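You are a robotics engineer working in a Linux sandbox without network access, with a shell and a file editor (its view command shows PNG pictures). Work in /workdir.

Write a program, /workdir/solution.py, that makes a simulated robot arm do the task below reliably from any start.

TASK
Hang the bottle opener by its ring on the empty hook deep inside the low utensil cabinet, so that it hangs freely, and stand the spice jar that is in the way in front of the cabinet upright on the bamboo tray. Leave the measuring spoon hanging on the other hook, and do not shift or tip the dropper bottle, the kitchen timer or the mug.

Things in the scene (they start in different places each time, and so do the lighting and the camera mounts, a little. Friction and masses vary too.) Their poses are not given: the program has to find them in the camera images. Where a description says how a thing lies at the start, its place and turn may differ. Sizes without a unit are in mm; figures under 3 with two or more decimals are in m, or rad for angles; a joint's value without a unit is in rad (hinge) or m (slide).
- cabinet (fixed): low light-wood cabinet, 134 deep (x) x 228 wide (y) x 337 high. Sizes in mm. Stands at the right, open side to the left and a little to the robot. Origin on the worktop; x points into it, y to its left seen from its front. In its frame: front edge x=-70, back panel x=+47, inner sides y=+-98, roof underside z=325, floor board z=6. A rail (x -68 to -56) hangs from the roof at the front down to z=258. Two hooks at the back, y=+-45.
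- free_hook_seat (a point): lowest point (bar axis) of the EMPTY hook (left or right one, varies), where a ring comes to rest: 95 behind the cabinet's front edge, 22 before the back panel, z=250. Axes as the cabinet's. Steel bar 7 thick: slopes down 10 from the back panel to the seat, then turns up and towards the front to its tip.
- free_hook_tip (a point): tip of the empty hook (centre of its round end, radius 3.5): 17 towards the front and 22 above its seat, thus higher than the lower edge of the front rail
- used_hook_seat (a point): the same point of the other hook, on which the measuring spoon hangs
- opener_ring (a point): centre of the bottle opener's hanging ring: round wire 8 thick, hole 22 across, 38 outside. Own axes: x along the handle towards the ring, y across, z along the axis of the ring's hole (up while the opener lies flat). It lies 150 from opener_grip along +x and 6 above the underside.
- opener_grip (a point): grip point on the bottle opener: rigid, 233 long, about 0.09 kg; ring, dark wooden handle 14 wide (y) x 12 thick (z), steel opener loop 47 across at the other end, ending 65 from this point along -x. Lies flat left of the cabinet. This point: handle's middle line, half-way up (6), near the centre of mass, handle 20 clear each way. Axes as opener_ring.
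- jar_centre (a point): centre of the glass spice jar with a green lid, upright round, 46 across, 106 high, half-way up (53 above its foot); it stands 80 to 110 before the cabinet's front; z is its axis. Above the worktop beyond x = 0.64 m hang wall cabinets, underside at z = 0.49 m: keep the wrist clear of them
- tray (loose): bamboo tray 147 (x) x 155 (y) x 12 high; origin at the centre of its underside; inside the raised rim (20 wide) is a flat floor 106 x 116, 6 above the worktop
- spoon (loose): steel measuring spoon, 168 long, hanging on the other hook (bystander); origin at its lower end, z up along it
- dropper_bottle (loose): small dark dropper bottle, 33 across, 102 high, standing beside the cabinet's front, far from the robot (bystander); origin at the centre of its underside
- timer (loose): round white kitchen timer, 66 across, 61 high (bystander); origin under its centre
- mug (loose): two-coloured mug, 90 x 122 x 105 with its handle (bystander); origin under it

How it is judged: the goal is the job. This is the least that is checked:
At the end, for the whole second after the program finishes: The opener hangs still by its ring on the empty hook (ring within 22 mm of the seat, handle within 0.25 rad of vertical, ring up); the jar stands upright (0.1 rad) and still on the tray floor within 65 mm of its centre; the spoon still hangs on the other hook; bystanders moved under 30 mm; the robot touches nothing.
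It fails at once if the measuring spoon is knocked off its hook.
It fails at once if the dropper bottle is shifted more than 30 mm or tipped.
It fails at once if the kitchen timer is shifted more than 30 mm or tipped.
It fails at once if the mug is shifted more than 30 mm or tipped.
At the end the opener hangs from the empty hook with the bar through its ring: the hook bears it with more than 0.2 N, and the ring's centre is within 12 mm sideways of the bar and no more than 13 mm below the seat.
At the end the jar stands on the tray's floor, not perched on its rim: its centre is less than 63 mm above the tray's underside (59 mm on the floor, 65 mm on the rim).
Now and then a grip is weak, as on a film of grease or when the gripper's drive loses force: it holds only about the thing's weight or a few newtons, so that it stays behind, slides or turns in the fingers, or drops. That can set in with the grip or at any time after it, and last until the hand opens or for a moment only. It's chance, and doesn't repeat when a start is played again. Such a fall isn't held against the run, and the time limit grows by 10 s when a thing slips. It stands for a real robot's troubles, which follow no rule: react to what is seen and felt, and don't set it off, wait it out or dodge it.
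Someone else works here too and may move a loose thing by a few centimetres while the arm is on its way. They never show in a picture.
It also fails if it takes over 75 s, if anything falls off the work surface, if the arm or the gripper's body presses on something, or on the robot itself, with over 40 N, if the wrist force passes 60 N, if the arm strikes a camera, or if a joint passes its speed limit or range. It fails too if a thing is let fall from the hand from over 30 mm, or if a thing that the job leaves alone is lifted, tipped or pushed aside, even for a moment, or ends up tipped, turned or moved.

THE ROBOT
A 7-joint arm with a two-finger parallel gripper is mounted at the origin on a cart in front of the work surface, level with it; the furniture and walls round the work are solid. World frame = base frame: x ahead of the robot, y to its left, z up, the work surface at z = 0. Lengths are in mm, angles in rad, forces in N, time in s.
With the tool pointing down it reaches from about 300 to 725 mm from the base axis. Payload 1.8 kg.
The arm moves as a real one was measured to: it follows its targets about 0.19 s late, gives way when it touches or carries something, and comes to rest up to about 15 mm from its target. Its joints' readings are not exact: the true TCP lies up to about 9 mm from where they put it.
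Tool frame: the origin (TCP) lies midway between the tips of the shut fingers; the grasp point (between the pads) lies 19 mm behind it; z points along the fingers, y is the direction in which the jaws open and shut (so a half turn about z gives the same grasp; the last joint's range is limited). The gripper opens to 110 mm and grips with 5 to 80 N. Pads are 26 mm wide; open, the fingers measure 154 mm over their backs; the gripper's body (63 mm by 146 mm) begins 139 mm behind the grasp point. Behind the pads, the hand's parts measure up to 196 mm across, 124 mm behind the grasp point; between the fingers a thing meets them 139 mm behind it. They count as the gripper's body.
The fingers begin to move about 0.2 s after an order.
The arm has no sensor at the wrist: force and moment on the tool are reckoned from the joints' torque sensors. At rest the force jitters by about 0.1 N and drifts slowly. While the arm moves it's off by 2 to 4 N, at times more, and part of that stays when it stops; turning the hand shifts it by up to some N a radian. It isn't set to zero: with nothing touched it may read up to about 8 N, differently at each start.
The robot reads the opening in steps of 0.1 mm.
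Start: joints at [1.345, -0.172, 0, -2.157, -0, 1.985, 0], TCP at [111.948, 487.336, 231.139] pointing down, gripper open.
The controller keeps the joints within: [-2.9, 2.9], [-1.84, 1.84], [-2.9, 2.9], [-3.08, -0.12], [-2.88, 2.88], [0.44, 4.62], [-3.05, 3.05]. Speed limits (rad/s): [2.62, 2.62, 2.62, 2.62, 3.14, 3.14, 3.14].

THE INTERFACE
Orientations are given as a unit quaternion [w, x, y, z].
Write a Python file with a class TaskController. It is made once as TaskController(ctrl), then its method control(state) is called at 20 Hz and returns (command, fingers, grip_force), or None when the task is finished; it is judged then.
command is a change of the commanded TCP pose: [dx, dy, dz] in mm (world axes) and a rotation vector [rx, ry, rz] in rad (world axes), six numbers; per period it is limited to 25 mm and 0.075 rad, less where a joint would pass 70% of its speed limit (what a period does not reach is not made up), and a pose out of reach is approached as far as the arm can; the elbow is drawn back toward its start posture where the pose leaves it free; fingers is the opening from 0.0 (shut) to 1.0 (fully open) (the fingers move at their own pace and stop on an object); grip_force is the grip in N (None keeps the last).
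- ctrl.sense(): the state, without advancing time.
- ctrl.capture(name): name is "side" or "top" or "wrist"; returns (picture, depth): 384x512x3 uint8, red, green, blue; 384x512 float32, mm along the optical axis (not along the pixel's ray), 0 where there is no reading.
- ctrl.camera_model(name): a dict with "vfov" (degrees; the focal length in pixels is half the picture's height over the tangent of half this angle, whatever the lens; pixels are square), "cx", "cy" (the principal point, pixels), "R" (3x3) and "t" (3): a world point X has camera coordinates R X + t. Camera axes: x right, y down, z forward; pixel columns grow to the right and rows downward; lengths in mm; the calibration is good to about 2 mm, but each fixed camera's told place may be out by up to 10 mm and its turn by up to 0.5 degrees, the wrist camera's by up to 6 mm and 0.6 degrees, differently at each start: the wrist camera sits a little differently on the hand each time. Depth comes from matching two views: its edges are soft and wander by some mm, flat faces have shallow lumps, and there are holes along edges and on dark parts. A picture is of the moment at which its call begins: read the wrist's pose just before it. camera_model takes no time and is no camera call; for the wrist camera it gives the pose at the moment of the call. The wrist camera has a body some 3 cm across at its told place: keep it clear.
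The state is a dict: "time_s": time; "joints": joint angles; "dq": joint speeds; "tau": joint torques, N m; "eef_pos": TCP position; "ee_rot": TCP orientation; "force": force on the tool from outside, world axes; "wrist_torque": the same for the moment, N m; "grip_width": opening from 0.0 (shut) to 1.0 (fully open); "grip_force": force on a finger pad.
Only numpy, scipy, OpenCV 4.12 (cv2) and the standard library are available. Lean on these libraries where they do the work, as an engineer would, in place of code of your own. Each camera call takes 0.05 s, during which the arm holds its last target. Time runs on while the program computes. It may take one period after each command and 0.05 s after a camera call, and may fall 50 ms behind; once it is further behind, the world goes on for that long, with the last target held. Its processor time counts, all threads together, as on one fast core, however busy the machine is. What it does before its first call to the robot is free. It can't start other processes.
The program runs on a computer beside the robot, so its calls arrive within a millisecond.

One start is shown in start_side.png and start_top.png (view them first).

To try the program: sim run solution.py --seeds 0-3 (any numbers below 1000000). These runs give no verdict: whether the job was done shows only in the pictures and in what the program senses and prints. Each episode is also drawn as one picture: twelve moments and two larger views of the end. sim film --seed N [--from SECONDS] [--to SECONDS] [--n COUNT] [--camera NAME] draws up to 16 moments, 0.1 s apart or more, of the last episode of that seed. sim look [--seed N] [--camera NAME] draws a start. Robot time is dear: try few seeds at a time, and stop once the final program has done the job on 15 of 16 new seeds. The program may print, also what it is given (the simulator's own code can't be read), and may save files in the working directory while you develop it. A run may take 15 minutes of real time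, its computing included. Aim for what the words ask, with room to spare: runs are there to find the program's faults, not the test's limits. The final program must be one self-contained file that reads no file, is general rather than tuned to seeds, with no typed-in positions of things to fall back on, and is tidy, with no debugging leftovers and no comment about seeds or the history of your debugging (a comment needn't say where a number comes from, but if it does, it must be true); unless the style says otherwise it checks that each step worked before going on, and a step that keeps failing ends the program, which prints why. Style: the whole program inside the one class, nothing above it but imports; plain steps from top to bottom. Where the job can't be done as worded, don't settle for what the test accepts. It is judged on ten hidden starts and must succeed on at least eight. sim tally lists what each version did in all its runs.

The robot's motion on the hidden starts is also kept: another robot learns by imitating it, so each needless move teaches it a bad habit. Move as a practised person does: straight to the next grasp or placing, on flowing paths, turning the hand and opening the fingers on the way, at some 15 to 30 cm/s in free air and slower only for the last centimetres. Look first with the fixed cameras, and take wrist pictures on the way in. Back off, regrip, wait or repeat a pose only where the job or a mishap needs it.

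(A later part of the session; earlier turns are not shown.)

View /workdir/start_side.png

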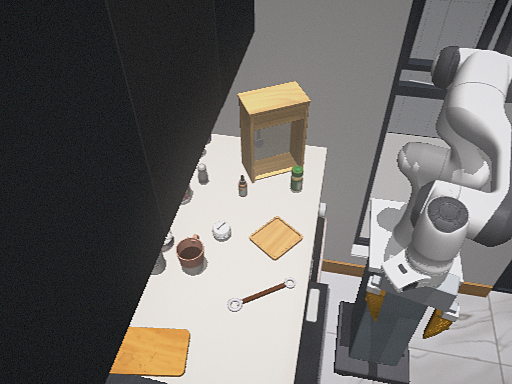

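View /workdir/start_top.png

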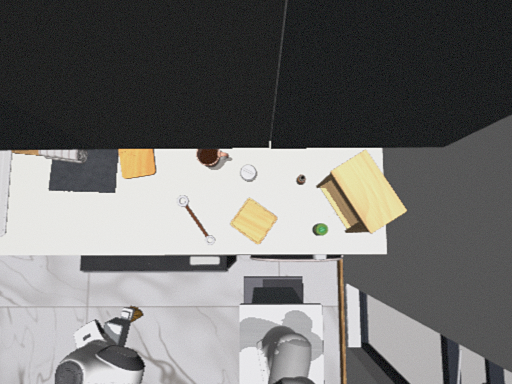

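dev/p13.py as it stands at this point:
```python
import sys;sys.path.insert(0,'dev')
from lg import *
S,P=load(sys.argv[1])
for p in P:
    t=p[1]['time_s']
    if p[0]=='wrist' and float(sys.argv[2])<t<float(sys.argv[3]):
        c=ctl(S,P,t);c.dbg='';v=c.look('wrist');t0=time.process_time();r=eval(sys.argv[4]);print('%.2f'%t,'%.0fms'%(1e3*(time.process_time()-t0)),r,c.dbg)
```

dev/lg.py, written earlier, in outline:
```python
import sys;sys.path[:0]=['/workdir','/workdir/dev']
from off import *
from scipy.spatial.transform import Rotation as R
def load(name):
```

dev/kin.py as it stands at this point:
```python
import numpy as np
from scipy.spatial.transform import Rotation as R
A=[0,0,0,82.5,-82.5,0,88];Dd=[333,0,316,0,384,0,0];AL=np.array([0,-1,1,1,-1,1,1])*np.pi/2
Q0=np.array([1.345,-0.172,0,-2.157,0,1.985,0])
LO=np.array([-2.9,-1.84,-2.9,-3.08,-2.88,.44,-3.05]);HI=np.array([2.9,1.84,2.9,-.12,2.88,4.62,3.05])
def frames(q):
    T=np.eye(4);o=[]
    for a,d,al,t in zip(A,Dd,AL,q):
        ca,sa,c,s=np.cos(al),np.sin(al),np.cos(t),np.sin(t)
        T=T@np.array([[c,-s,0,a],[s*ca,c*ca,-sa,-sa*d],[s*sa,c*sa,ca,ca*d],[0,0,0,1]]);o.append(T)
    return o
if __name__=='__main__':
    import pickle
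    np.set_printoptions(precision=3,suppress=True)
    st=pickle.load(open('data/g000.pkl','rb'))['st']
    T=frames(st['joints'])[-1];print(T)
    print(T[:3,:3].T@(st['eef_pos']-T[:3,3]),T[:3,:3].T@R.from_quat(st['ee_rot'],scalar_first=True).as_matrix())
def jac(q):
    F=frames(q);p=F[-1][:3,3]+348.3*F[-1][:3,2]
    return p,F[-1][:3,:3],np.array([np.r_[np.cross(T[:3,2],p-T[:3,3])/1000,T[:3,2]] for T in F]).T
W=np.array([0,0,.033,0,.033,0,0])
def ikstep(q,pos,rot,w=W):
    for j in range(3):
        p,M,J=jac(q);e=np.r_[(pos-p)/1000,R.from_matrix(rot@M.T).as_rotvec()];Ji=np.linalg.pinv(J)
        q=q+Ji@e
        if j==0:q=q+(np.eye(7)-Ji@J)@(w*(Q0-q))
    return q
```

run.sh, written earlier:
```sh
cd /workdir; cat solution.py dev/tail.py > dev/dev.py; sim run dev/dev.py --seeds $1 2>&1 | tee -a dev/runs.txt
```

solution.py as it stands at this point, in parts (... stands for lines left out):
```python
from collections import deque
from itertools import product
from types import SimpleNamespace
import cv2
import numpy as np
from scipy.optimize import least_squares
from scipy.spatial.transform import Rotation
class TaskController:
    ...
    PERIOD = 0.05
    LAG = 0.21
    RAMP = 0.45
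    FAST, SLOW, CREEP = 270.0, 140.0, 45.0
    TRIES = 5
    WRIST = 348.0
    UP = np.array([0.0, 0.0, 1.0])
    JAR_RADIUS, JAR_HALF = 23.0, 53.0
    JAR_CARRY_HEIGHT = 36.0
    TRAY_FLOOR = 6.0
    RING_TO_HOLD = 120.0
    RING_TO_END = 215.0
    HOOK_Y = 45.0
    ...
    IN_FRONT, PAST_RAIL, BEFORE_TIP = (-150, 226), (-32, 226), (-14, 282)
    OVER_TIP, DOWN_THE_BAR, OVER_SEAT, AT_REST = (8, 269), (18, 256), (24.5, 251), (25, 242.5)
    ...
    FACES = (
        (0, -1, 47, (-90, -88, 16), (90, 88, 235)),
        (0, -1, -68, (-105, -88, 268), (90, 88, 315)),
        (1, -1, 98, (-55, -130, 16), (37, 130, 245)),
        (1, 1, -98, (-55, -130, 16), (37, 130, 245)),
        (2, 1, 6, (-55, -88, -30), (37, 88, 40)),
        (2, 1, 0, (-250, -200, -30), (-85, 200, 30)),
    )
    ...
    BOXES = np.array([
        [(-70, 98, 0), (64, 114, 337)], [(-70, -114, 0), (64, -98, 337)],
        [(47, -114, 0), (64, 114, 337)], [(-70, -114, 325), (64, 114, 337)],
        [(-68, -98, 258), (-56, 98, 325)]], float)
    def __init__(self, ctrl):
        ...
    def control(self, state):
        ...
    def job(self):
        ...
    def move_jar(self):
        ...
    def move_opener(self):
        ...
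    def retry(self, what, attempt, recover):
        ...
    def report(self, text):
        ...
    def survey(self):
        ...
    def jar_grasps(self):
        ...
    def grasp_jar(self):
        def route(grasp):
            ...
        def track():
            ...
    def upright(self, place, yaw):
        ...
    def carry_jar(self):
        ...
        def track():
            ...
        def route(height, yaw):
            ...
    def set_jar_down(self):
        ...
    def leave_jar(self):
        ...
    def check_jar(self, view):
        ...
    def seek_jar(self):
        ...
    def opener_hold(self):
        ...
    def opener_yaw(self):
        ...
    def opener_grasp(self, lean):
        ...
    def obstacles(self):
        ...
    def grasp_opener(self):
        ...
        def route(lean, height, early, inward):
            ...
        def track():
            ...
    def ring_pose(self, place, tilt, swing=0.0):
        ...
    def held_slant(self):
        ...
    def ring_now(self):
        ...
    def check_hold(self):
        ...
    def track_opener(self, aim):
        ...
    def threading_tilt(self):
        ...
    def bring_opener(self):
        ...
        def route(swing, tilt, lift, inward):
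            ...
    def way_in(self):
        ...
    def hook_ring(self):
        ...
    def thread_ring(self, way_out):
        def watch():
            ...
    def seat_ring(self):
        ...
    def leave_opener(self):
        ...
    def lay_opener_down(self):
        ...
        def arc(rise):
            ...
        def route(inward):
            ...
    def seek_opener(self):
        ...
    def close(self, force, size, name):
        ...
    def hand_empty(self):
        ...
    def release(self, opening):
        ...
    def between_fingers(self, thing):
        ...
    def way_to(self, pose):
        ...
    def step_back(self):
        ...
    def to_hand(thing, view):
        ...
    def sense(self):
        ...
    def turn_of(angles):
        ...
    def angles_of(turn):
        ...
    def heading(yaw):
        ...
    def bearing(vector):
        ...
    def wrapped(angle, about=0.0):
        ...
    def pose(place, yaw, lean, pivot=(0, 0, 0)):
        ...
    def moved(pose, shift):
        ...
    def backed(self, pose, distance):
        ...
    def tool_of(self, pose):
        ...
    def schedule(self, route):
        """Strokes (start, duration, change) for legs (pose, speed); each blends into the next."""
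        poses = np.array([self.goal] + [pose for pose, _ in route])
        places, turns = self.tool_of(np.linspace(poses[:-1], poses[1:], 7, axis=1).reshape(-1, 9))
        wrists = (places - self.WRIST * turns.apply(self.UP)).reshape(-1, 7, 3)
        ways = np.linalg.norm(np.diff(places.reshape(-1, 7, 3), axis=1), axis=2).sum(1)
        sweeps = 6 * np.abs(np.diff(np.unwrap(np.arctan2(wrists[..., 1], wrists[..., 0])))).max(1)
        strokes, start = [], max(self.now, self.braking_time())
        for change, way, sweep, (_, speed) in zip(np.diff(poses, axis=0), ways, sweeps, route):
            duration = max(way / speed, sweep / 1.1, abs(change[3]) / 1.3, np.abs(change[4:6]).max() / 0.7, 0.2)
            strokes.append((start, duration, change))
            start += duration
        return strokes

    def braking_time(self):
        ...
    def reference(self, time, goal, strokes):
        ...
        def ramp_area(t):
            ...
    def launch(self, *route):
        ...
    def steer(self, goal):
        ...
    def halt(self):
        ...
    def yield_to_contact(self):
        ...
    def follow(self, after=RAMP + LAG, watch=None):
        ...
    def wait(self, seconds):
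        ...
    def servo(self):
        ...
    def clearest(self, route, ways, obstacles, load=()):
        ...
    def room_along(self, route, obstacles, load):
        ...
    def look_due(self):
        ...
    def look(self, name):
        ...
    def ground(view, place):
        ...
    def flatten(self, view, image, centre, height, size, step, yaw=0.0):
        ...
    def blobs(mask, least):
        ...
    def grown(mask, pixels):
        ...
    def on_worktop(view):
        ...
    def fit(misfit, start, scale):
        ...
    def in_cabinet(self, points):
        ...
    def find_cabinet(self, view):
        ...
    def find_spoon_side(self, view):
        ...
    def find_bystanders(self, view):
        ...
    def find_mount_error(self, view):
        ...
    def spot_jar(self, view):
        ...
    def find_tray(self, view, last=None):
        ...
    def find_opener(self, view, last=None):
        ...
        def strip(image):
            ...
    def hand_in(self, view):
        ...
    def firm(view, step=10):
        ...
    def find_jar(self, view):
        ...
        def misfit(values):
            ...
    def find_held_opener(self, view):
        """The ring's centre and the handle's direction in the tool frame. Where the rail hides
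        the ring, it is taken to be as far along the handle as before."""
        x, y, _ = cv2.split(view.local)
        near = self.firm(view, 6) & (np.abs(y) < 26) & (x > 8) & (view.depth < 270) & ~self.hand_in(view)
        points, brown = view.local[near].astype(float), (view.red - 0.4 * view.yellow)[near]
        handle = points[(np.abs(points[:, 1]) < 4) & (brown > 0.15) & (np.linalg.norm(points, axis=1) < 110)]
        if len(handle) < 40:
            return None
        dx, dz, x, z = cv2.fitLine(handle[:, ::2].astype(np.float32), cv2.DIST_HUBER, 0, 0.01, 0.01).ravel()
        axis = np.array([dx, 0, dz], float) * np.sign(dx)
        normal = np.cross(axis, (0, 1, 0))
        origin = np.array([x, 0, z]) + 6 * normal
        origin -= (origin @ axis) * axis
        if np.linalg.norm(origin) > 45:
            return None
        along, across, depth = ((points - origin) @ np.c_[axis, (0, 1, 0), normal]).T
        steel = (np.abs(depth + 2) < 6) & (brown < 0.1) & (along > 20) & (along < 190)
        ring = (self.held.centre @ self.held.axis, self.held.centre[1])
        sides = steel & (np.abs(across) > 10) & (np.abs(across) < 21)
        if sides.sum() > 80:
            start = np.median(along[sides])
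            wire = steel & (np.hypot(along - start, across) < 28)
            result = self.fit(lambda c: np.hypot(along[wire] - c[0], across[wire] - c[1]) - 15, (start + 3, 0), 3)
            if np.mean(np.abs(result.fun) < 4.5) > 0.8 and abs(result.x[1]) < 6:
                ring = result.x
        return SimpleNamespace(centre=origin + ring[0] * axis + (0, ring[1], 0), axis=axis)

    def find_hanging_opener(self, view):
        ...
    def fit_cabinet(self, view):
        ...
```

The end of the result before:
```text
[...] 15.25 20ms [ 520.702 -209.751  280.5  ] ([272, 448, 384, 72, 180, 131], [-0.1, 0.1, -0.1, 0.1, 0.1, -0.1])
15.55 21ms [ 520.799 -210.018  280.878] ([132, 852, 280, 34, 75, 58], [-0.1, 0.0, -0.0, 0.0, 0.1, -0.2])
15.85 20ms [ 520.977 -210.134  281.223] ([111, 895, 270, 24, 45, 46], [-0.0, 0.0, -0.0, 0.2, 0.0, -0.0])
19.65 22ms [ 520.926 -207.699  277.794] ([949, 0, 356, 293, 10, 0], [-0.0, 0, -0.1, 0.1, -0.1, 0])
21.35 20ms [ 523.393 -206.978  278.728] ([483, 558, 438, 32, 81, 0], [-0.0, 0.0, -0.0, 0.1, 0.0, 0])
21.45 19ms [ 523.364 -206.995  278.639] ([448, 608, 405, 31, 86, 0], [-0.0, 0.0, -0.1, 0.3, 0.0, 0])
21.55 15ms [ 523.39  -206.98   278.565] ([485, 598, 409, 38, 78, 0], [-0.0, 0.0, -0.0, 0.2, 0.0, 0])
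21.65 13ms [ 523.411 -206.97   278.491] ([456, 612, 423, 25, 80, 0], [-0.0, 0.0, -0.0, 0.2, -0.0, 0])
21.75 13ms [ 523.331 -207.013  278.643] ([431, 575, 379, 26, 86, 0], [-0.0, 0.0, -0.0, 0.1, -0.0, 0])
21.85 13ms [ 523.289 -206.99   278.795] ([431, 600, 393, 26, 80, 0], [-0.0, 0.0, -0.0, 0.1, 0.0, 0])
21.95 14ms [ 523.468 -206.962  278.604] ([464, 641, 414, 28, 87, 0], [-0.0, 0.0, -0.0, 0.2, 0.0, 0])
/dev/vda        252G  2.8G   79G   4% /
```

```bash
cd /workdir; cat > dev/ed.py <<'E'
s=open('/workdir/solution.py').read()
def rep(a,b):
    global s
    assert s.count(a)==1,(s.count(a),a)
    s=s.replace(a,b);open('/workdir/solution.py','w').write(s)
def span(a,b,new):
    global s
    i=s.index(a);j=s.index(b,i);s=s[:i]+new+s[j:];open('/workdir/solution.py','w').write(s)
E
python3 - <<'E'
import sys;sys.path.insert(0,'dev')
from ed import *
rep('''            duration = max(way / speed, sweep / 1.1, abs(change[3]) / 1.3, np.abs(change[4:6]).max() / 0.7, 0.2)
''','''            turning, leaning = abs(change[3]), np.abs(change[4:6]).max()
            duration = max(way / speed, sweep / 1.1, (turning + 1.3 * leaning) / 1.3, leaning / 0.7, 0.2)
''')
rep('''        points, brown = view.local[near].astype(float), (view.red - 0.4 * view.yellow)[near]
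''','''        inward, _, high = self.in_cabinet(view.points[near]).T
        near[near] = (np.abs(inward + 67) > 15) | (high < 250)
        points, brown = view.local[near].astype(float), (view.red - 0.4 * view.yellow)[near]
''')
E
export OMP_NUM_THREADS=1 OPENBLAS_NUM_THREADS=1; python3 dev/mock.py | grep -E " -[0-9]+ ok|v0.[789]|no way|j. 0.0"; python3 dev/p13.py 17468801 15 20 'c.find_held_opener(v)'; bash dev/run.sh 1-4 | grep -v -E "DBG (jar|ring).* g?(40|60) ?.*$|opener change"
```

```text
6 45 0  1  8  1  23  1  1  108  -6 ok | j7 0.56 v0.47 t18.5 (np.int64(104), np.int64(6))
6 45 1  1  8  1  40  1  22  108  -5 ok | j7 0.63 v0.35 t17.5 (np.int64(242), np.int64(6))
8 -45 0  1  31  1  53  1  14  108  -1 ok | j4 0.10 v0.38 t19.3 (np.int64(282), np.int64(6))
21 45 0  4  2  1  36  1  27  108  -9 ok | j4 0.62 v0.31 t18.6 (np.int64(267), np.int64(6))
21 45 1  4  2  1  22  1  14  108  -9 ok | j4 0.62 v0.53 t18.7 (np.int64(110), np.int64(6))
15.25 19ms namespace(centre=array([114.145,  -0.861, -37.058]), axis=array([ 0.955,  0.   , -0.295])) 
15.55 8ms namespace(centre=array([114.11 ,  -0.861, -37.163]), axis=array([ 0.955,  0.   , -0.296])) 
15.85 8ms namespace(centre=array([114.332,  -0.861, -36.502]), axis=array([ 0.958,  0.   , -0.288])) 
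19.65 16ms namespace(centre=array([114.126,  -0.949, -38.943]), axis=array([ 0.951,  0.   , -0.309])) 
seed 1: ran (22.85 s)
  peaks (forces smoothed over 0.04 s; joint_speed as a share of its limit): {'wrist_N': 4.41, 'joint_speed': 0.45}
  printed:
    LOG 17996123
    0.1 s: DBG route 1 room 19
    2.5 s: the jar is not where it was
    2.8 s: DBG route 1 room 38
    5.2 s: DBG route 1 room 70
    7.9 s: DBG placed 4.1 59.0 [-0.01 -0.    1.  ]
    7.9 s: DBG route 1 room 25
    10.8 s: DBG route 2 room 6
    20.0 s: DBG seat True [ 2.1 -0.4  1.6] [116.4   1.2 -35.4] ([963, 0, 279, 284, 2, 0], [0.0, 0, 0.0, -0.0, -0.3, 0])
    21.1 s: DBG slope [-0.006 -0.006]
    21.2 s: DBG slope [ 0.001 -0.   ]
    21.4 s: DBG slope [0.007 0.001]
    21.6 s: DBG slope [0.001 0.01 ]
    21.6 s: the jar stands on the tray and the opener hangs on its hook
seed 2: ran (25.65 s)
  peaks (forces smoothed over 0.04 s; joint_speed as a share of its limit): {'wrist_N': 2.72, 'joint_speed': 0.48}; upsets: ['opener was moved 19 mm at 3.9 s']
  printed:
    LOG 17996055
    0.1 s: DBG route 1 room 37
    5.2 s: DBG route 1 room 79
    8.8 s: DBG placed 4.9 58.1 [-0.04 -0.01  1.  ]
    8.8 s: DBG route 1 room 20
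    10.2 s: the opener is not where it was
    10.7 s: DBG route 1 room 13
    12.8 s: DBG route 4 room 7
    22.5 s: DBG seat True [ 2.8 -1.7 -0.2] [116.5   0.7 -31.8] ([984, 0, 384, 303, 8, 0], [-0.0, 0, -0.3, 0.3, -0.1, 0])
    23.6 s: DBG slope [-0.005 -0.002]
    23.8 s: DBG slope [ 0.001 -0.002]
    23.9 s: DBG slope [ 0.001 -0.011]
    24.1 s: DBG slope [ 0.    -0.025]
    24.2 s: DBG slope [-0.004 -0.011]
    24.4 s: DBG slope [ 0.001 -0.007]
    24.4 s: the jar stands on the tray and the opener hangs on its hook
seed 3: ran (22.15 s)
  peaks (forces smoothed over 0.04 s; joint_speed as a share of its limit): {'wrist_N': 8.12, 'joint_speed': 0.56}; upsets: ['opener was moved 25 mm at 6.5 s']
  printed:
    LOG 17995899
    0.1 s: DBG route 1 room 25
    5.2 s: DBG route 1 room 82
    8.2 s: DBG placed 1.7 58.7 [-0.01  0.01  1.  ]
    8.2 s: DBG route 2 room 10
    11.6 s: DBG route 9 room 7
    19.3 s: DBG seat True [ 2.5 -0.2  0.7] [114.8  -0.3 -32.5] ([950, 0, 359, 307, 2, 0], [-0.0, 0, -0.1, 0.1, -0.3, 0])
    20.4 s: DBG slope [-0.005 -0.002]
    20.6 s: DBG slope [0.005 0.001]
    20.7 s: DBG slope [0.006 0.005]
    20.9 s: DBG slope [-0.003 -0.006]
    20.9 s: the jar stands on the tray and the opener hangs on its hook
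seed 4: ran (32.95 s)
  peaks (forces smoothed over 0.04 s; joint_speed as a share of its limit): {'wrist_N': 4.65, 'joint_speed': 0.5}
  printed:
    LOG 17996242
    0.1 s: DBG route 1 room 36
    5.2 s: DBG route 1 room 52
    9.4 s: DBG placed 4.5 59.0 [-0.01  0.01  1.  ]
    9.4 s: DBG route 1 room 3
    12.2 s: DBG route 4 room 7
    23.1 s: DBG seat True [ 2.6 -1.6  1. ] [115.7  -2.2 -32.9] ([937, 0, 312, 270, 1, 0], [-0.0, 0, 0.0, -0.0, -0.8, 0])
    24.2 s: DBG slope [-0.002  0.017]
    24.4 s: DBG slope [0.001 0.025]
    24.5 s: DBG slope [0.001 0.004]
    24.6 s: DBG slope [-0.005 -0.023]
    24.8 s: DBG slope [-0.005 -0.03 ]
    24.9 s: DBG slope [-0.002 -0.001]
    25.1 s: DBG slope [-0.001  0.026]
    25.2 s: DBG slope [-0.001  0.024]
    25.4 s: DBG slope [-0.003 -0.005]
    25.6 s: DBG slope [-0.003 -0.023]
    25.7 s: DBG slope [-0.003 -0.02 ]
    25.9 s: DBG slope [-0.003  0.008]
    26.0 s: DBG slope [-0.001  0.026]
    26.1 s: DBG slope [-0.002  0.016]
    26.3 s: DBG slope [-0.003 -0.013]
    26.4 s: DBG slope [-0.    -0.025]
    26.6 s: DBG slope [-0.005 -0.011]
    26.8 s: DBG slope [-0.001  0.011]
    26.9 s: DBG slope [-0.002  0.021]
    27.1 s: DBG slope [-0.002  0.007]
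    27.2 s: DBG slope [-0.   -0.02]
    27.4 s: DBG slope [-0.003 -0.022]
    27.5 s: DBG slope [-0.003 -0.003]
    27.6 s: DBG slope [-0.001  0.02 ]
    27.8 s: DBG slope [-0.003  0.016]
    27.9 s: DBG slope [-0.004 -0.006]
    28.1 s: DBG slope [-0.001 -0.021]
    28.2 s: DBG slope [-0.001 -0.011]
    28.4 s: DBG slope [-0.003  0.008]
    28.6 s: DBG slope [-0.002  0.018]
    28.7 s: DBG slope [-0.002  0.01 ]
    28.9 s: DBG slope [-0.004 -0.012]
    29.0 s: DBG slope [-0.001 -0.021]
    29.1 s: DBG slope [-0.003 -0.007]
    29.3 s: DBG slope [-0.003  0.012]
    29.4 s: DBG slope [-0.002  0.014]
    29.6 s: DBG slope [-0.003  0.004]
    29.8 s: DBG slope [-0.003 -0.019]
    29.9 s: DBG slope [-0.002 -0.015]
    30.1 s: DBG slope [-0.002  0.005]
    30.2 s: DBG slope [-0.002  0.019]
    30.4 s: DBG slope [-0.003  0.013]
    30.5 s: DBG slope [-0.003 -0.006]
    30.6 s: DBG slope [-0.002 -0.018]
    30.8 s: DBG slope [-0.003 -0.008]
    30.9 s: DBG slope [-0.001  0.008]
    31.1 s: DBG slope [-0.003  0.014]
    31.2 s: DBG slope [-0.002  0.005]
    31.4 s: DBG slope [-0.003 -0.013]
    31.6 s: DBG slope [-0.002 -0.013]
    31.6 s: giving up: the opener hangs on the hook but keeps swinging
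seed 1 drawn, picture: /workdir/pics/film_43_1.png
seed 2 drawn, picture: /workdir/pics/film_43_2.png
seed 3 drawn, picture: /workdir/pics/film_43_3.png
seed 4 drawn, picture: /workdir/pics/film_43_4.png
4 run
```

```bash
cd /workdir; cat > dev/acc.py <<'E'
import sys;sys.path.insert(0,'dev')
from lg import *
for n in sys.argv[1:]:
    S,P=load(n);c=TaskController(Fake({'st':S[0][0]}));o=[]
    for st,r,ref,trim,k in S:
        if k['held'] is not None and k['held'].centre[0]>60 and st['grip_force']>1:
            c.cabinet=k['cabinet'];o.append(np.r_[st['time_s'],c.in_cabinet(st['eef_pos']+R.from_quat(st['ee_rot'],scalar_first=True).apply(k['held'].centre))-[0,k['hook_y'],0]])
    o=np.array(o)
    print(n,' '.join('%.1fs(%d %.0f %.0f)'%tuple(o[np.argmax(o[:,1]>x)]) for x in(-150,-80,-60,-20,-10,-4,2,8,14,20)),o[-1].round(1))
E
python3 dev/acc.py 17996123 17996055 17995899 17996242; grep -A200 17996055 dev/runs.txt | grep -m8 "opener change"; python3 dev/lg.py p 17996055 8.7 11.5 8; python3 dev/lg.py s 17996242 22.8 24.2 2
```

View /workdir/dev/a.png

View /workdir/pics/film_43_4.png

```text
17996123 14.3s(-148 2 226) 14.9s(-79 -13 219) 15.1s(-58 -12 225) 15.5s(-19 -1 265) 16.8s(-9 -2 282) 17.0s(-3 -2 278) 17.1s(3 -1 273) 17.3s(8 -1 268) 17.6s(14 0 260) 17.9s(20 -5 256) [ 20.4  28.6  -0.8 244.7]
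17996055 17.1s(-149 -3 220) 17.6s(-78 -3 227) 17.8s(-55 -3 233) 18.3s(-19 3 255) 19.2s(-9 -3 279) 19.5s(-3 -4 274) 19.7s(3 -6 271) 19.9s(9 -4 269) 20.1s(14 -3 263) 20.6s(20 -2 255) [ 22.7  28.3  -1.  243.1]
17995899 13.9s(-146 7 224) 14.4s(-79 2 224) 14.7s(-55 -6 215) 15.2s(-19 -0 261) 16.1s(-9 -1 280) 16.4s(0 -3 271) 16.4s(3 -2 270) 16.6s(9 -1 268) 17.0s(14 1 256) 17.2s(21 -1 254) [ 19.6  28.9  -0.6 244.2]
17996242 17.7s(-148 -2 229) 18.2s(-73 -19 222) 18.4s(-58 -15 226) 18.9s(-19 6 264) 19.9s(-7 -5 281) 20.1s(-3 -8 278) 20.3s(2 -7 271) 20.4s(8 -5 268) 20.9s(14 0 258) 21.2s(20 -1 255) [ 23.3  27.9  -0.9 244.5]
    10.2 s: DBG opener change [ 1.855e+01 -1.089e+01  6.660e+00 -1.000e-02] [261, 642]
    10.9 s: DBG opener change [ 0.46 -0.19  0.07  0.  ] [449, 927]
    11.2 s: DBG opener change [ 0.07 -0.49 -0.19 -0.01] [380, 1011]
    8.9 s: DBG opener change [-5.17 26.94  4.33 -0.  ] [408, 176]
    9.2 s: DBG opener change [ 0.92  1.08  0.77 -0.  ] [1016, 461]
    9.5 s: DBG opener change [-0.33  0.09  0.58  0.  ] [1005, 427]
    9.8 s: DBG opener change [-0.65  1.7   0.59  0.  ] [545, 254]
    10.1 s: DBG opener change [ 0.59  0.62 -0.09 -0.  ] [534, 308]
22.80 [ 544.2 -316.2  135.3] e [1.7 1.3 2.1] tr [ 8. -1.  8.] F [ 0.8  4.6 -5.4] q7 2.65 w 10.9 g 60 [ 23.1   1.7 248.8]
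22.90 [ 543.1 -316.7  133. ] e [0.6 0.8 3. ] tr [ 8. -2.  7.] F [ 2.5  3.6 -4.5] q7 2.65 w 10.9 g 60 [ 22.9   0.6 246.5]
23.00 [ 541.3 -318.1  130.3] e [-1.2 -0.6  3.8] tr [ 8. -2.  6.] F [ 2.1  3.3 -3.7] q7 2.66 w 10.9 g 60 [ 23.7  -1.2 243.8]
23.15 [ 541.5 -320.5  129.5] e [ 0.6 -1.5  0.1] tr [ 8. -2.  6.] F [ 0.6  3.4 -1.5] q7 2.67 w 10.9 g 60 [ 27.9  -1.4 243.5]
23.25 [ 542.  -320.8  130.1] e [ 1.1 -1.8  0.7] tr [ 8. -2.  6.] F [ 0.6  3.5 -3.1] q7 2.67 w 10.9 g 60 [ 27.9  -1.  244. ]
23.35 [ 542.2 -321.1  131.1] e [ 1.4 -2.   1.7] tr [ 8. -2.  6.] F [ 0.1  3.6 -3.4] q7 2.67 w 19.7 g 0 [ 27.9  -0.8 245. ]
23.45 [ 546.7 -319.3  132.5] e [ 5.8 -0.3  3.1] tr [ 6. -2.  5.] F [ 1.6  4.1 -3.8] q7 2.67 w 28.8 g 0 [ 26.9   3.4 246.4]
23.55 [ 547.3 -319.4  134.2] e [ 6.4 -0.3  4.7] tr [ 4. -1.  4.] F [ 2.2  4.3 -5. ] q7 2.67 w 29.8 g 0 [ 26.6   3.9 248. ]
23.65 [ 547.5 -319.4  134.7] e [ 6.6 -0.4  5.3] tr [ 3. -1.  3.] F [ 1.4  3.2 -5.5] q7 2.67 w 30.0 g 0 [ 26.6   4.1 248.5]
23.75 [ 547.1 -317.6  134.8] e [ 6.5 -0.4  4.9] tr [ 2. -1.  2.] F [ 2.9  1.6 -4.9] q7 2.67 w 30.0 g 1 [ 25.    3.8 248.6]
23.85 [ 546.1 -311.   135.1] e [ 6.6 -0.1  3.5] tr [ 1. -1.  2.] F [ 2.9  1.9 -4.4] q7 2.67 w 30.0 g 1 [ 19.2   3.5 249. ]
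23.95 [ 544.5 -298.8  135.2] e [7.  0.6 0.6] tr [ 1. -1.  2.] F [ 2.   1.4 -3.7] q7 2.67 w 30.0 g 1 [  8.3   3.3 249.2]
24.05 [ 541.2 -282.5  135.8] e [ 6.2  1.6 -2.7] tr [ 0. -1.  2.] F [ 1.4  2.  -4.9] q7 2.66 w 30.0 g 0 [ -6.9   2.6 249.9]
24.20 [ 534.9 -256.2  143.1] e [ 4.   3.6 -1.8] tr [-0. -2.  2.] F [ 1.1  3.  -4.6] q7 2.65 w 30.0 g 0 [-34.2   1.1 257.3]
```

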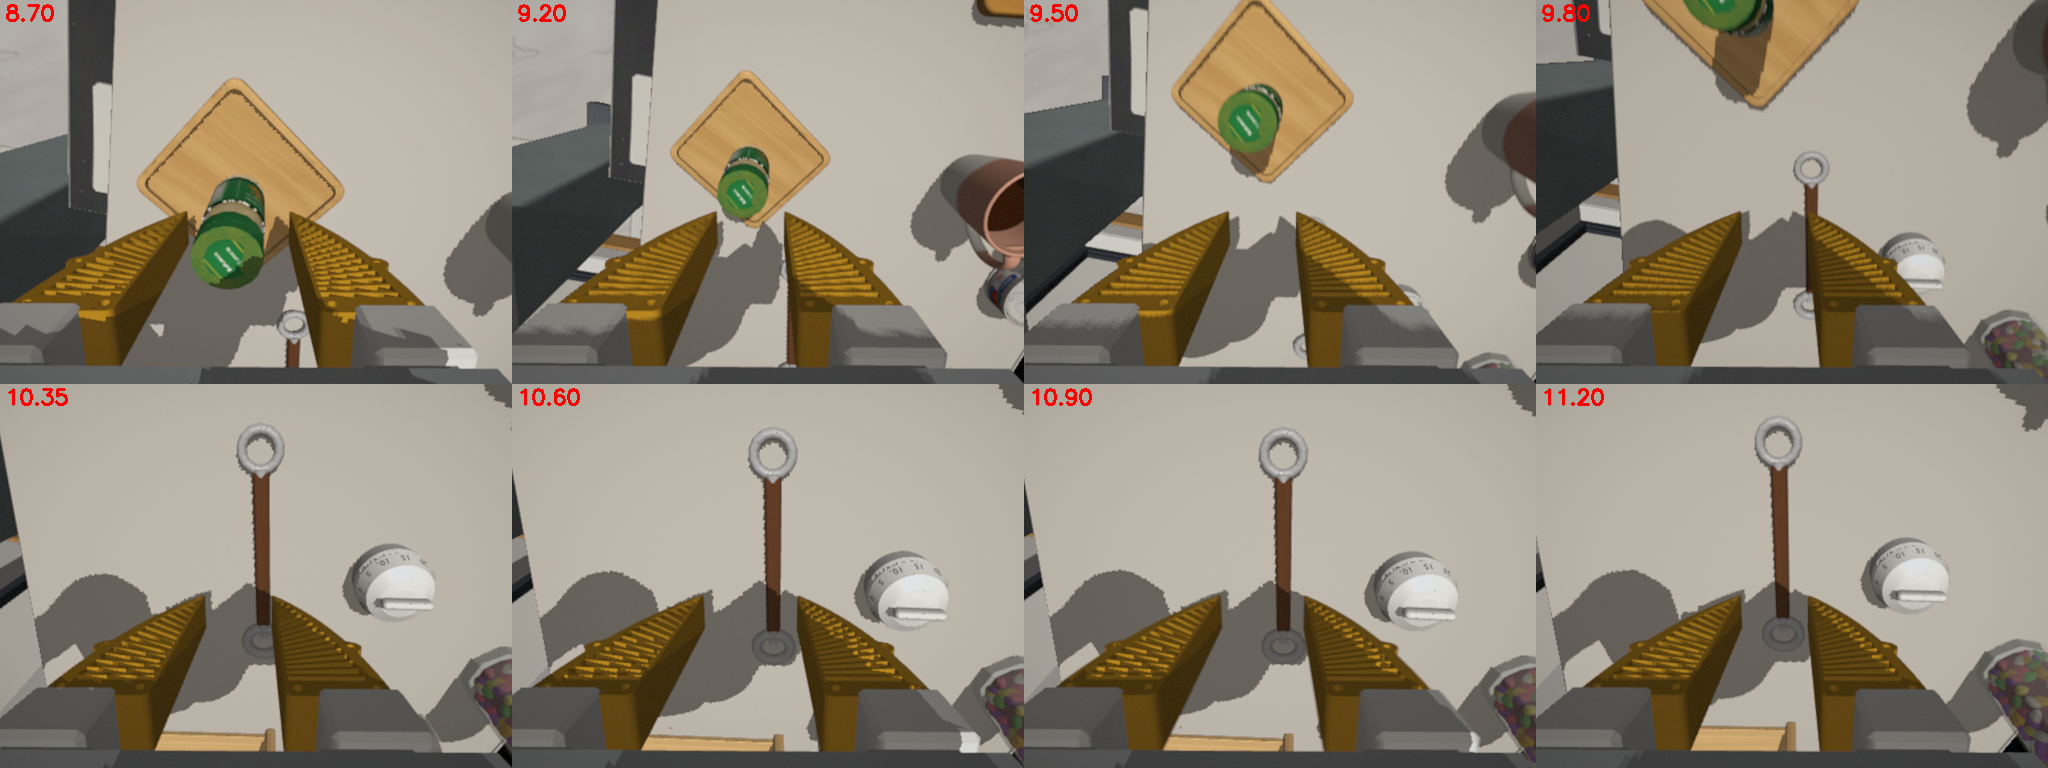

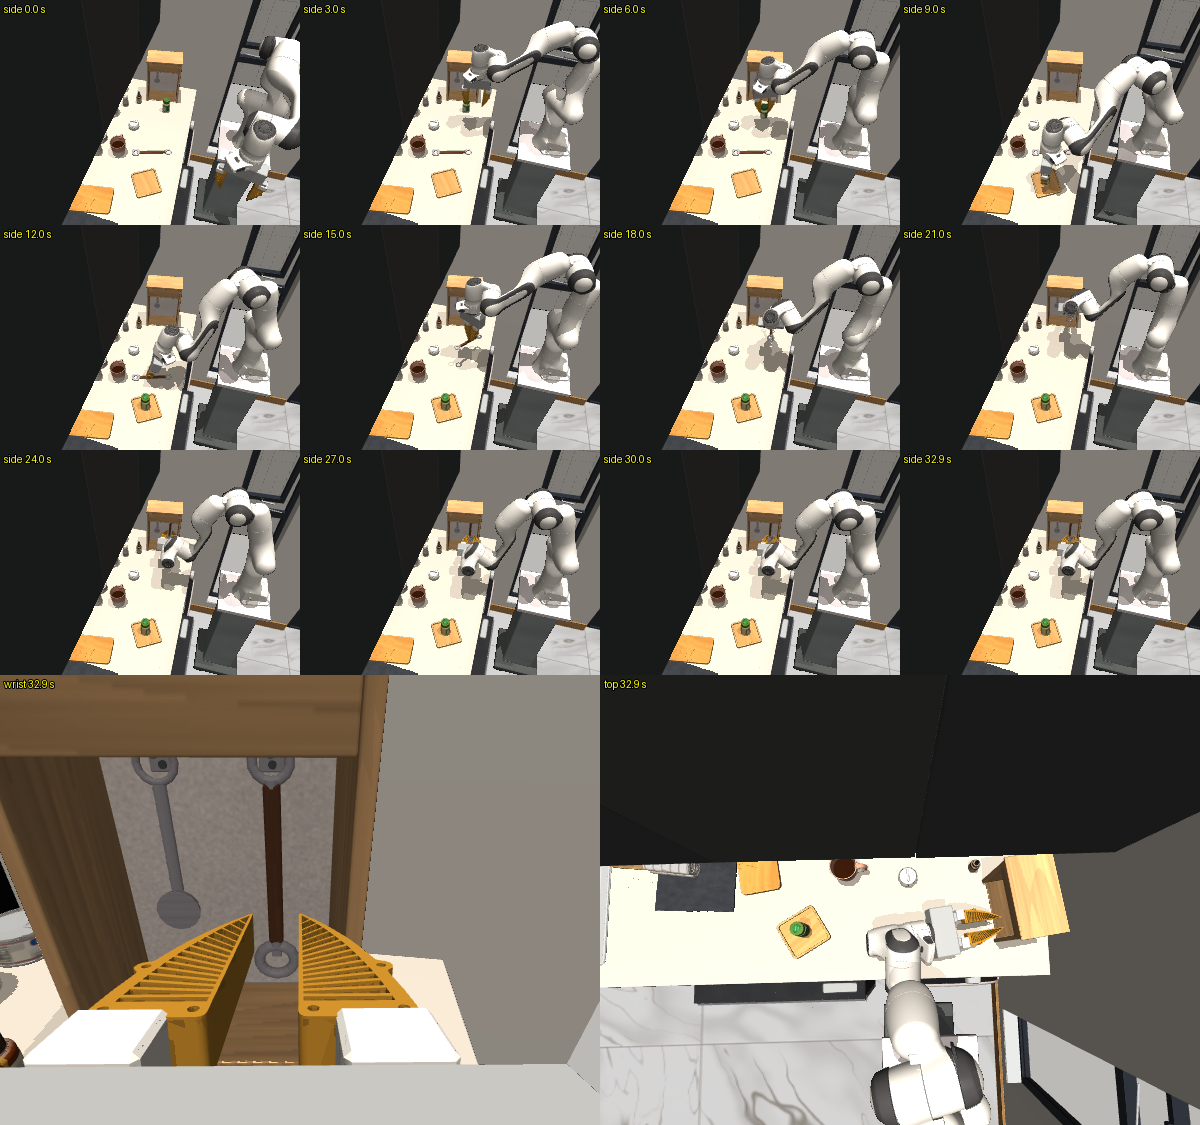

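```bash
cd /workdir; cat > dev/p14.py <<'E'
import sys;sys.path.insert(0,'dev')
from lg import *
from kin import *
from scipy.ndimage import gaussian_filter1d as G
from scipy.optimize import least_squares
data=[]
for n in('17996123','17996055','17995899','17996242','17468801'):
    S,P=load(n);S=[s for s in S if s[1] is not None]
    t=np.array([s[0]['time_s'] for s in S]);X=np.array([s[0]['eef_pos'] for s in S]);Rm=R.from_quat([s[0]['ee_rot'] for s in S],scalar_first=True)
    C=X[0]+np.cumsum([s[1][0][:3] for s in S],0);r=Rm[0];CR=[]
    for s in S: r=R.from_rotvec(s[1][0][3:])*r;CR.append(r)
    CR=R.concatenate(CR);q=np.array([s[0]['joints'] for s in S]);dq=np.array([s[0]['dq'] for s in S])
    J=np.array([jac(x)[2] for x in q]);ddq=np.gradient(dq,t,axis=0)
    E=np.c_[(C[:-1]-X[1:])/1000,(CR[:-1]*Rm[1:].inv()).as_rotvec()];ok=(np.diff(t)<.06)&(abs(dq[1:]).max(1)<.7)
    data.append((E[ok],J[1:][ok],dq[1:][ok],ddq[1:][ok]))
Wt=np.array([1000]*3+[300]*3)
def res(x,full):
  o=[]
  for E,J,dq,ddq in data:
    f=x[7:14]*np.tanh(dq/.01)
    if full:
        K=np.diag([40,30,50,25,35,25,10]*np.exp(x[21:28]))+J.transpose(0,2,1)@np.diag(np.repeat([750,15]*np.exp(x[28:30]),3))@J
        f=np.linalg.solve(K,f[...,None]*100)[...,0]
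    r=((J@(x[:7]*dq+x[14:21]*ddq+f)[...,None])[...,0]-E)*Wt;o.append(r-G(r,14,axis=0))
  return np.vstack(o)
x0=np.r_[[.2]*7,[.005]*7,np.zeros(16)]
for full in(-1,0,1):
    r=least_squares(lambda x:np.r_[res(x*(np.r_[[1]*7,[0]*7,[1]*16] if full<0 else 1),full>0).ravel(),5*x[21:]],x0,max_nfev=15,loss='soft_l1',f_scale=2)
    print(full,'lag',r.x[:7],'fr',r.x[7:14]*1000,'in',r.x[14:21],r.x[21:],r.fun[:-9].reshape(-1,6).std(0))
E
python3 dev/p14.py;  python3 dev/lg.py s 17996242 17.4 21 2
```

```text
-1 lag [0.152 0.2   0.178 0.198 0.207 0.221 0.209] fr [-307.198  -79.816   -6.738  -47.442 -133.237    9.353   42.931] in [0.016 0.02  0.014 0.018 0.007 0.012 0.011] [0. 0. 0. 0. 0. 0. 0. 0. 0.] [4.504 3.408 3.925 2.969 2.574 2.467]
0 lag [0.138 0.182 0.157 0.186 0.188 0.184 0.183] fr [ 2.966  4.173  3.428  1.752  7.439 11.702 11.193] in [0.016 0.019 0.014 0.017 0.007 0.011 0.011] [0. 0. 0. 0. 0. 0. 0. 0. 0.] [4.273 3.341 3.676 2.674 2.342 2.227]
1 lag [0.138 0.154 0.162 0.165 0.186 0.168 0.18 ] fr [ 5.873 13.638  7.888  6.787 12.574 16.683  1.023] in [0.016 0.02  0.014 0.018 0.007 0.012 0.011] [ 0.566  0.008  1.031 -1.063  0.816  0.917 -1.43  -0.687 -0.571] [3.473 3.079 3.235 2.431 2.133 2.364]
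17.40 [460.6 -49.  133. ] e [-9.  -2.   2.5] tr [1. 3. 2.] F [ 1.4  5.2 -3.6] q7 1.86 w 10.9 g 60 [-162.8   -9.2  227.6]
17.55 [468.8 -61.4 133. ] e [-11.4  -3.7   6.3] tr [1. 3. 2.] F [-0.2  5.8 -3.7] q7 2.06 w 10.9 g 60 [-154.7  -10.4  232.6]
17.65 [478.2 -64.8 130.4] e [-7.   0.3  5.4] tr [2. 3. 1.] F [ 1.4  6.  -3.1] q7 2.14 w 10.9 g 60 [-151.1   -5.3  230.8]
17.75 [487.  -71.2 126. ] e [-1.4  3.3  2.2] tr [2. 3. 1.] F [ 1.4  6.6 -3.8] q7 2.19 w 10.9 g 60 [-143.6    0.2  226.7]
17.90 [493.4 -95.1 119.7] e [ 1.7 -0.3 -3.4] tr [2. 3. 1.] F [ 2.2  5.4 -4.1] q7 2.20 w 10.9 g 60 [-132.2  -14.5  213.5]
18.00 [ 493.1 -114.   117.9] e [-0.9 -2.5 -4.8] tr [2. 3. 1.] F [ 0.1  5.1 -5.7] q7 2.20 w 10.9 g 60 [-114.7  -18.1  212.2]
18.15 [ 495.6 -142.7  122.1] e [-2.3 -5.7 -0.1] tr [2. 3. 2.] F [ 0.3  4.9 -4.4] q7 2.20 w 10.9 g 60 [-88.5 -20.7 218.4]
18.25 [ 500.  -158.4  124.8] e [-3.  -3.2  2. ] tr [2. 3. 1.] F [ 0.5  4.8 -4.6] q7 2.20 w 10.9 g 60 [-73.4 -19.4 221.6]
18.35 [ 506.5 -173.8  128.5] e [-4.4  0.3  3.5] tr [3. 3. 1.] F [ 2.1  4.3 -4.7] q7 2.19 w 10.9 g 60 [-58.2 -15.5 225.6]
18.50 [ 515.3 -197.2  136.7] e [-6.7 -1.2  4.1] tr [3. 4. 1.] F [ 0.3  3.4 -4.5] q7 2.17 w 10.9 g 60 [-35.5  -9.1 234.3]
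18.60 [ 519.4 -206.3  142.1] e [-6.  -2.2  1.7] tr [4. 4. 1.] F [ 0.2  3.2 -5. ] q7 2.15 w 10.9 g 60 [-26.5  -6.3 240. ]
18.75 [ 526.7 -210.   150.5] e [ 0.3  0.9 -4.4] tr [4. 4. 1.] F [-0.2  4.8 -3.9] q7 2.13 w 10.9 g 60 [-22.6   1.3 248.6]
18.85 [ 530.3 -211.   157.2] e [ 3.7  4.3 -7.7] tr [4. 3. 2.] F [ 0.7  4.8 -5.7] q7 2.12 w 10.9 g 60 [-21.7   4.9 255.6]
18.95 [ 532.1 -213.4  165.2] e [ 5.3  5.6 -8.2] tr [3. 2. 4.] F [ 1.3  4.7 -5.2] q7 2.11 w 10.9 g 60 [-19.9   6.3 264.2]
19.10 [ 532.1 -220.2  178.3] e [ 5.4  2.  -2.2] tr [1. 1. 5.] F [ 1.   4.2 -5.4] q7 2.09 w 10.9 g 60 [-15.1   5.3 278.1]
19.20 [ 531.4 -222.9  183.4] e [ 4.9 -0.1  1.9] tr [-0.  1.  5.] F [ 1.   4.9 -4.7] q7 2.09 w 10.9 g 60 [-13.3   4.3 283.6]
19.35 [ 530.  -222.4  183.7] e [3.6 0.7 2.2] tr [-2.  1.  4.] F [ 1.2  4.7 -4.2] q7 2.09 w 10.9 g 60 [-15.2   3.6 284.5]
19.45 [ 528.5 -221.1  182.2] e [2.1 2.1 0.7] tr [-2.  0.  4.] F [ 1.   4.7 -3.8] q7 2.09 w 10.9 g 60 [-16.8   2.9 283. ]
19.55 [ 527.5 -220.8  181.2] e [ 1.2  2.5 -0.3] tr [-3. -0.  4.] F [ 1.7  5.6 -3.5] q7 2.09 w 10.9 g 60 [-17.1   2.2 282. ]
19.70 [ 526.4 -223.4  181.2] e [ 0.1  0.1 -0.4] tr [-3. -0.  4.] F [ 1.6  5.2 -3.4] q7 2.09 w 10.9 g 60 [-14.3   0.3 281.6]
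19.80 [ 525.2 -226.   181.2] e [-1.1 -1.8  0.1] tr [-3. -0.  4.] F [ 0.5  5.9 -4.3] q7 2.09 w 10.9 g 60 [-11.8  -1.6 281.6]
19.95 [ 523.  -230.8  180.7] e [-4.  -3.1  1.6] tr [-2.  1.  4.] F [ 0.5  7.4 -3.6] q7 2.08 w 10.9 g 60 [ -7.3  -4.7 281. ]
20.05 [ 521.4 -233.4  179. ] e [-6.2 -2.   2. ] tr [-1.  1.  3.] F [ 1.6  4.7 -5. ] q7 2.08 w 10.9 g 60 [ -4.8  -6.7 279.2]
20.15 [ 520.1 -235.7  176.4] e [-8.2 -0.5  1.6] tr [1. 1. 3.] F [ 0.7  6.2 -4. ] q7 2.08 w 10.9 g 60 [ -2.6  -8.1 276.6]
20.30 [ 521.5 -240.6  171.8] e [-7.7  0.3  0.3] tr [3. 1. 3.] F [ 1.4  4.3 -3.7] q7 2.08 w 10.9 g 60 [  2.8  -6.7 271.3]
20.40 [ 522.8 -244.6  169.3] e [-6.9 -0.4  0. ] tr [5. 1. 3.] F [ 1.7  6.1 -4. ] q7 2.08 w 10.9 g 60 [  6.6  -5.3 268.9]
20.55 [ 525.5 -250.9  166.3] e [-5.  -2.   0.9] tr [6. 2. 2.] F [ 1.2  4.  -2.8] q7 2.11 w 10.9 g 60 [ 10.6  -3.5 267.8]
20.65 [ 527.4 -253.   163. ] e [-3.6 -0.8  0.4] tr [7. 2. 2.] F [ 0.7  4.9 -4.2] q7 2.13 w 10.9 g 60 [ 11.9  -2.3 264.9]
20.75 [ 529.4 -254.5  159.2] e [-2.1  1.1 -0.4] tr [7. 2. 2.] F [-0.2  4.6 -3.7] q7 2.15 w 10.9 g 60 [ 12.4  -0.8 261.7]
20.90 [ 531.4 -257.5  152.8] e [-0.8  2.8 -2.7] tr [7. 1. 3.] F [-0.1  5.2 -3.4] q7 2.19 w 10.9 g 60 [ 14.9   0.4 255.8]
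21.00 [ 532.5 -260.2  149.7] e [-0.1  2.8 -3.4] tr [8. 1. 3.] F [-1.   6.5 -3.6] q7 2.21 w 10.9 g 60 [ 16.5   1.  253.2]
```

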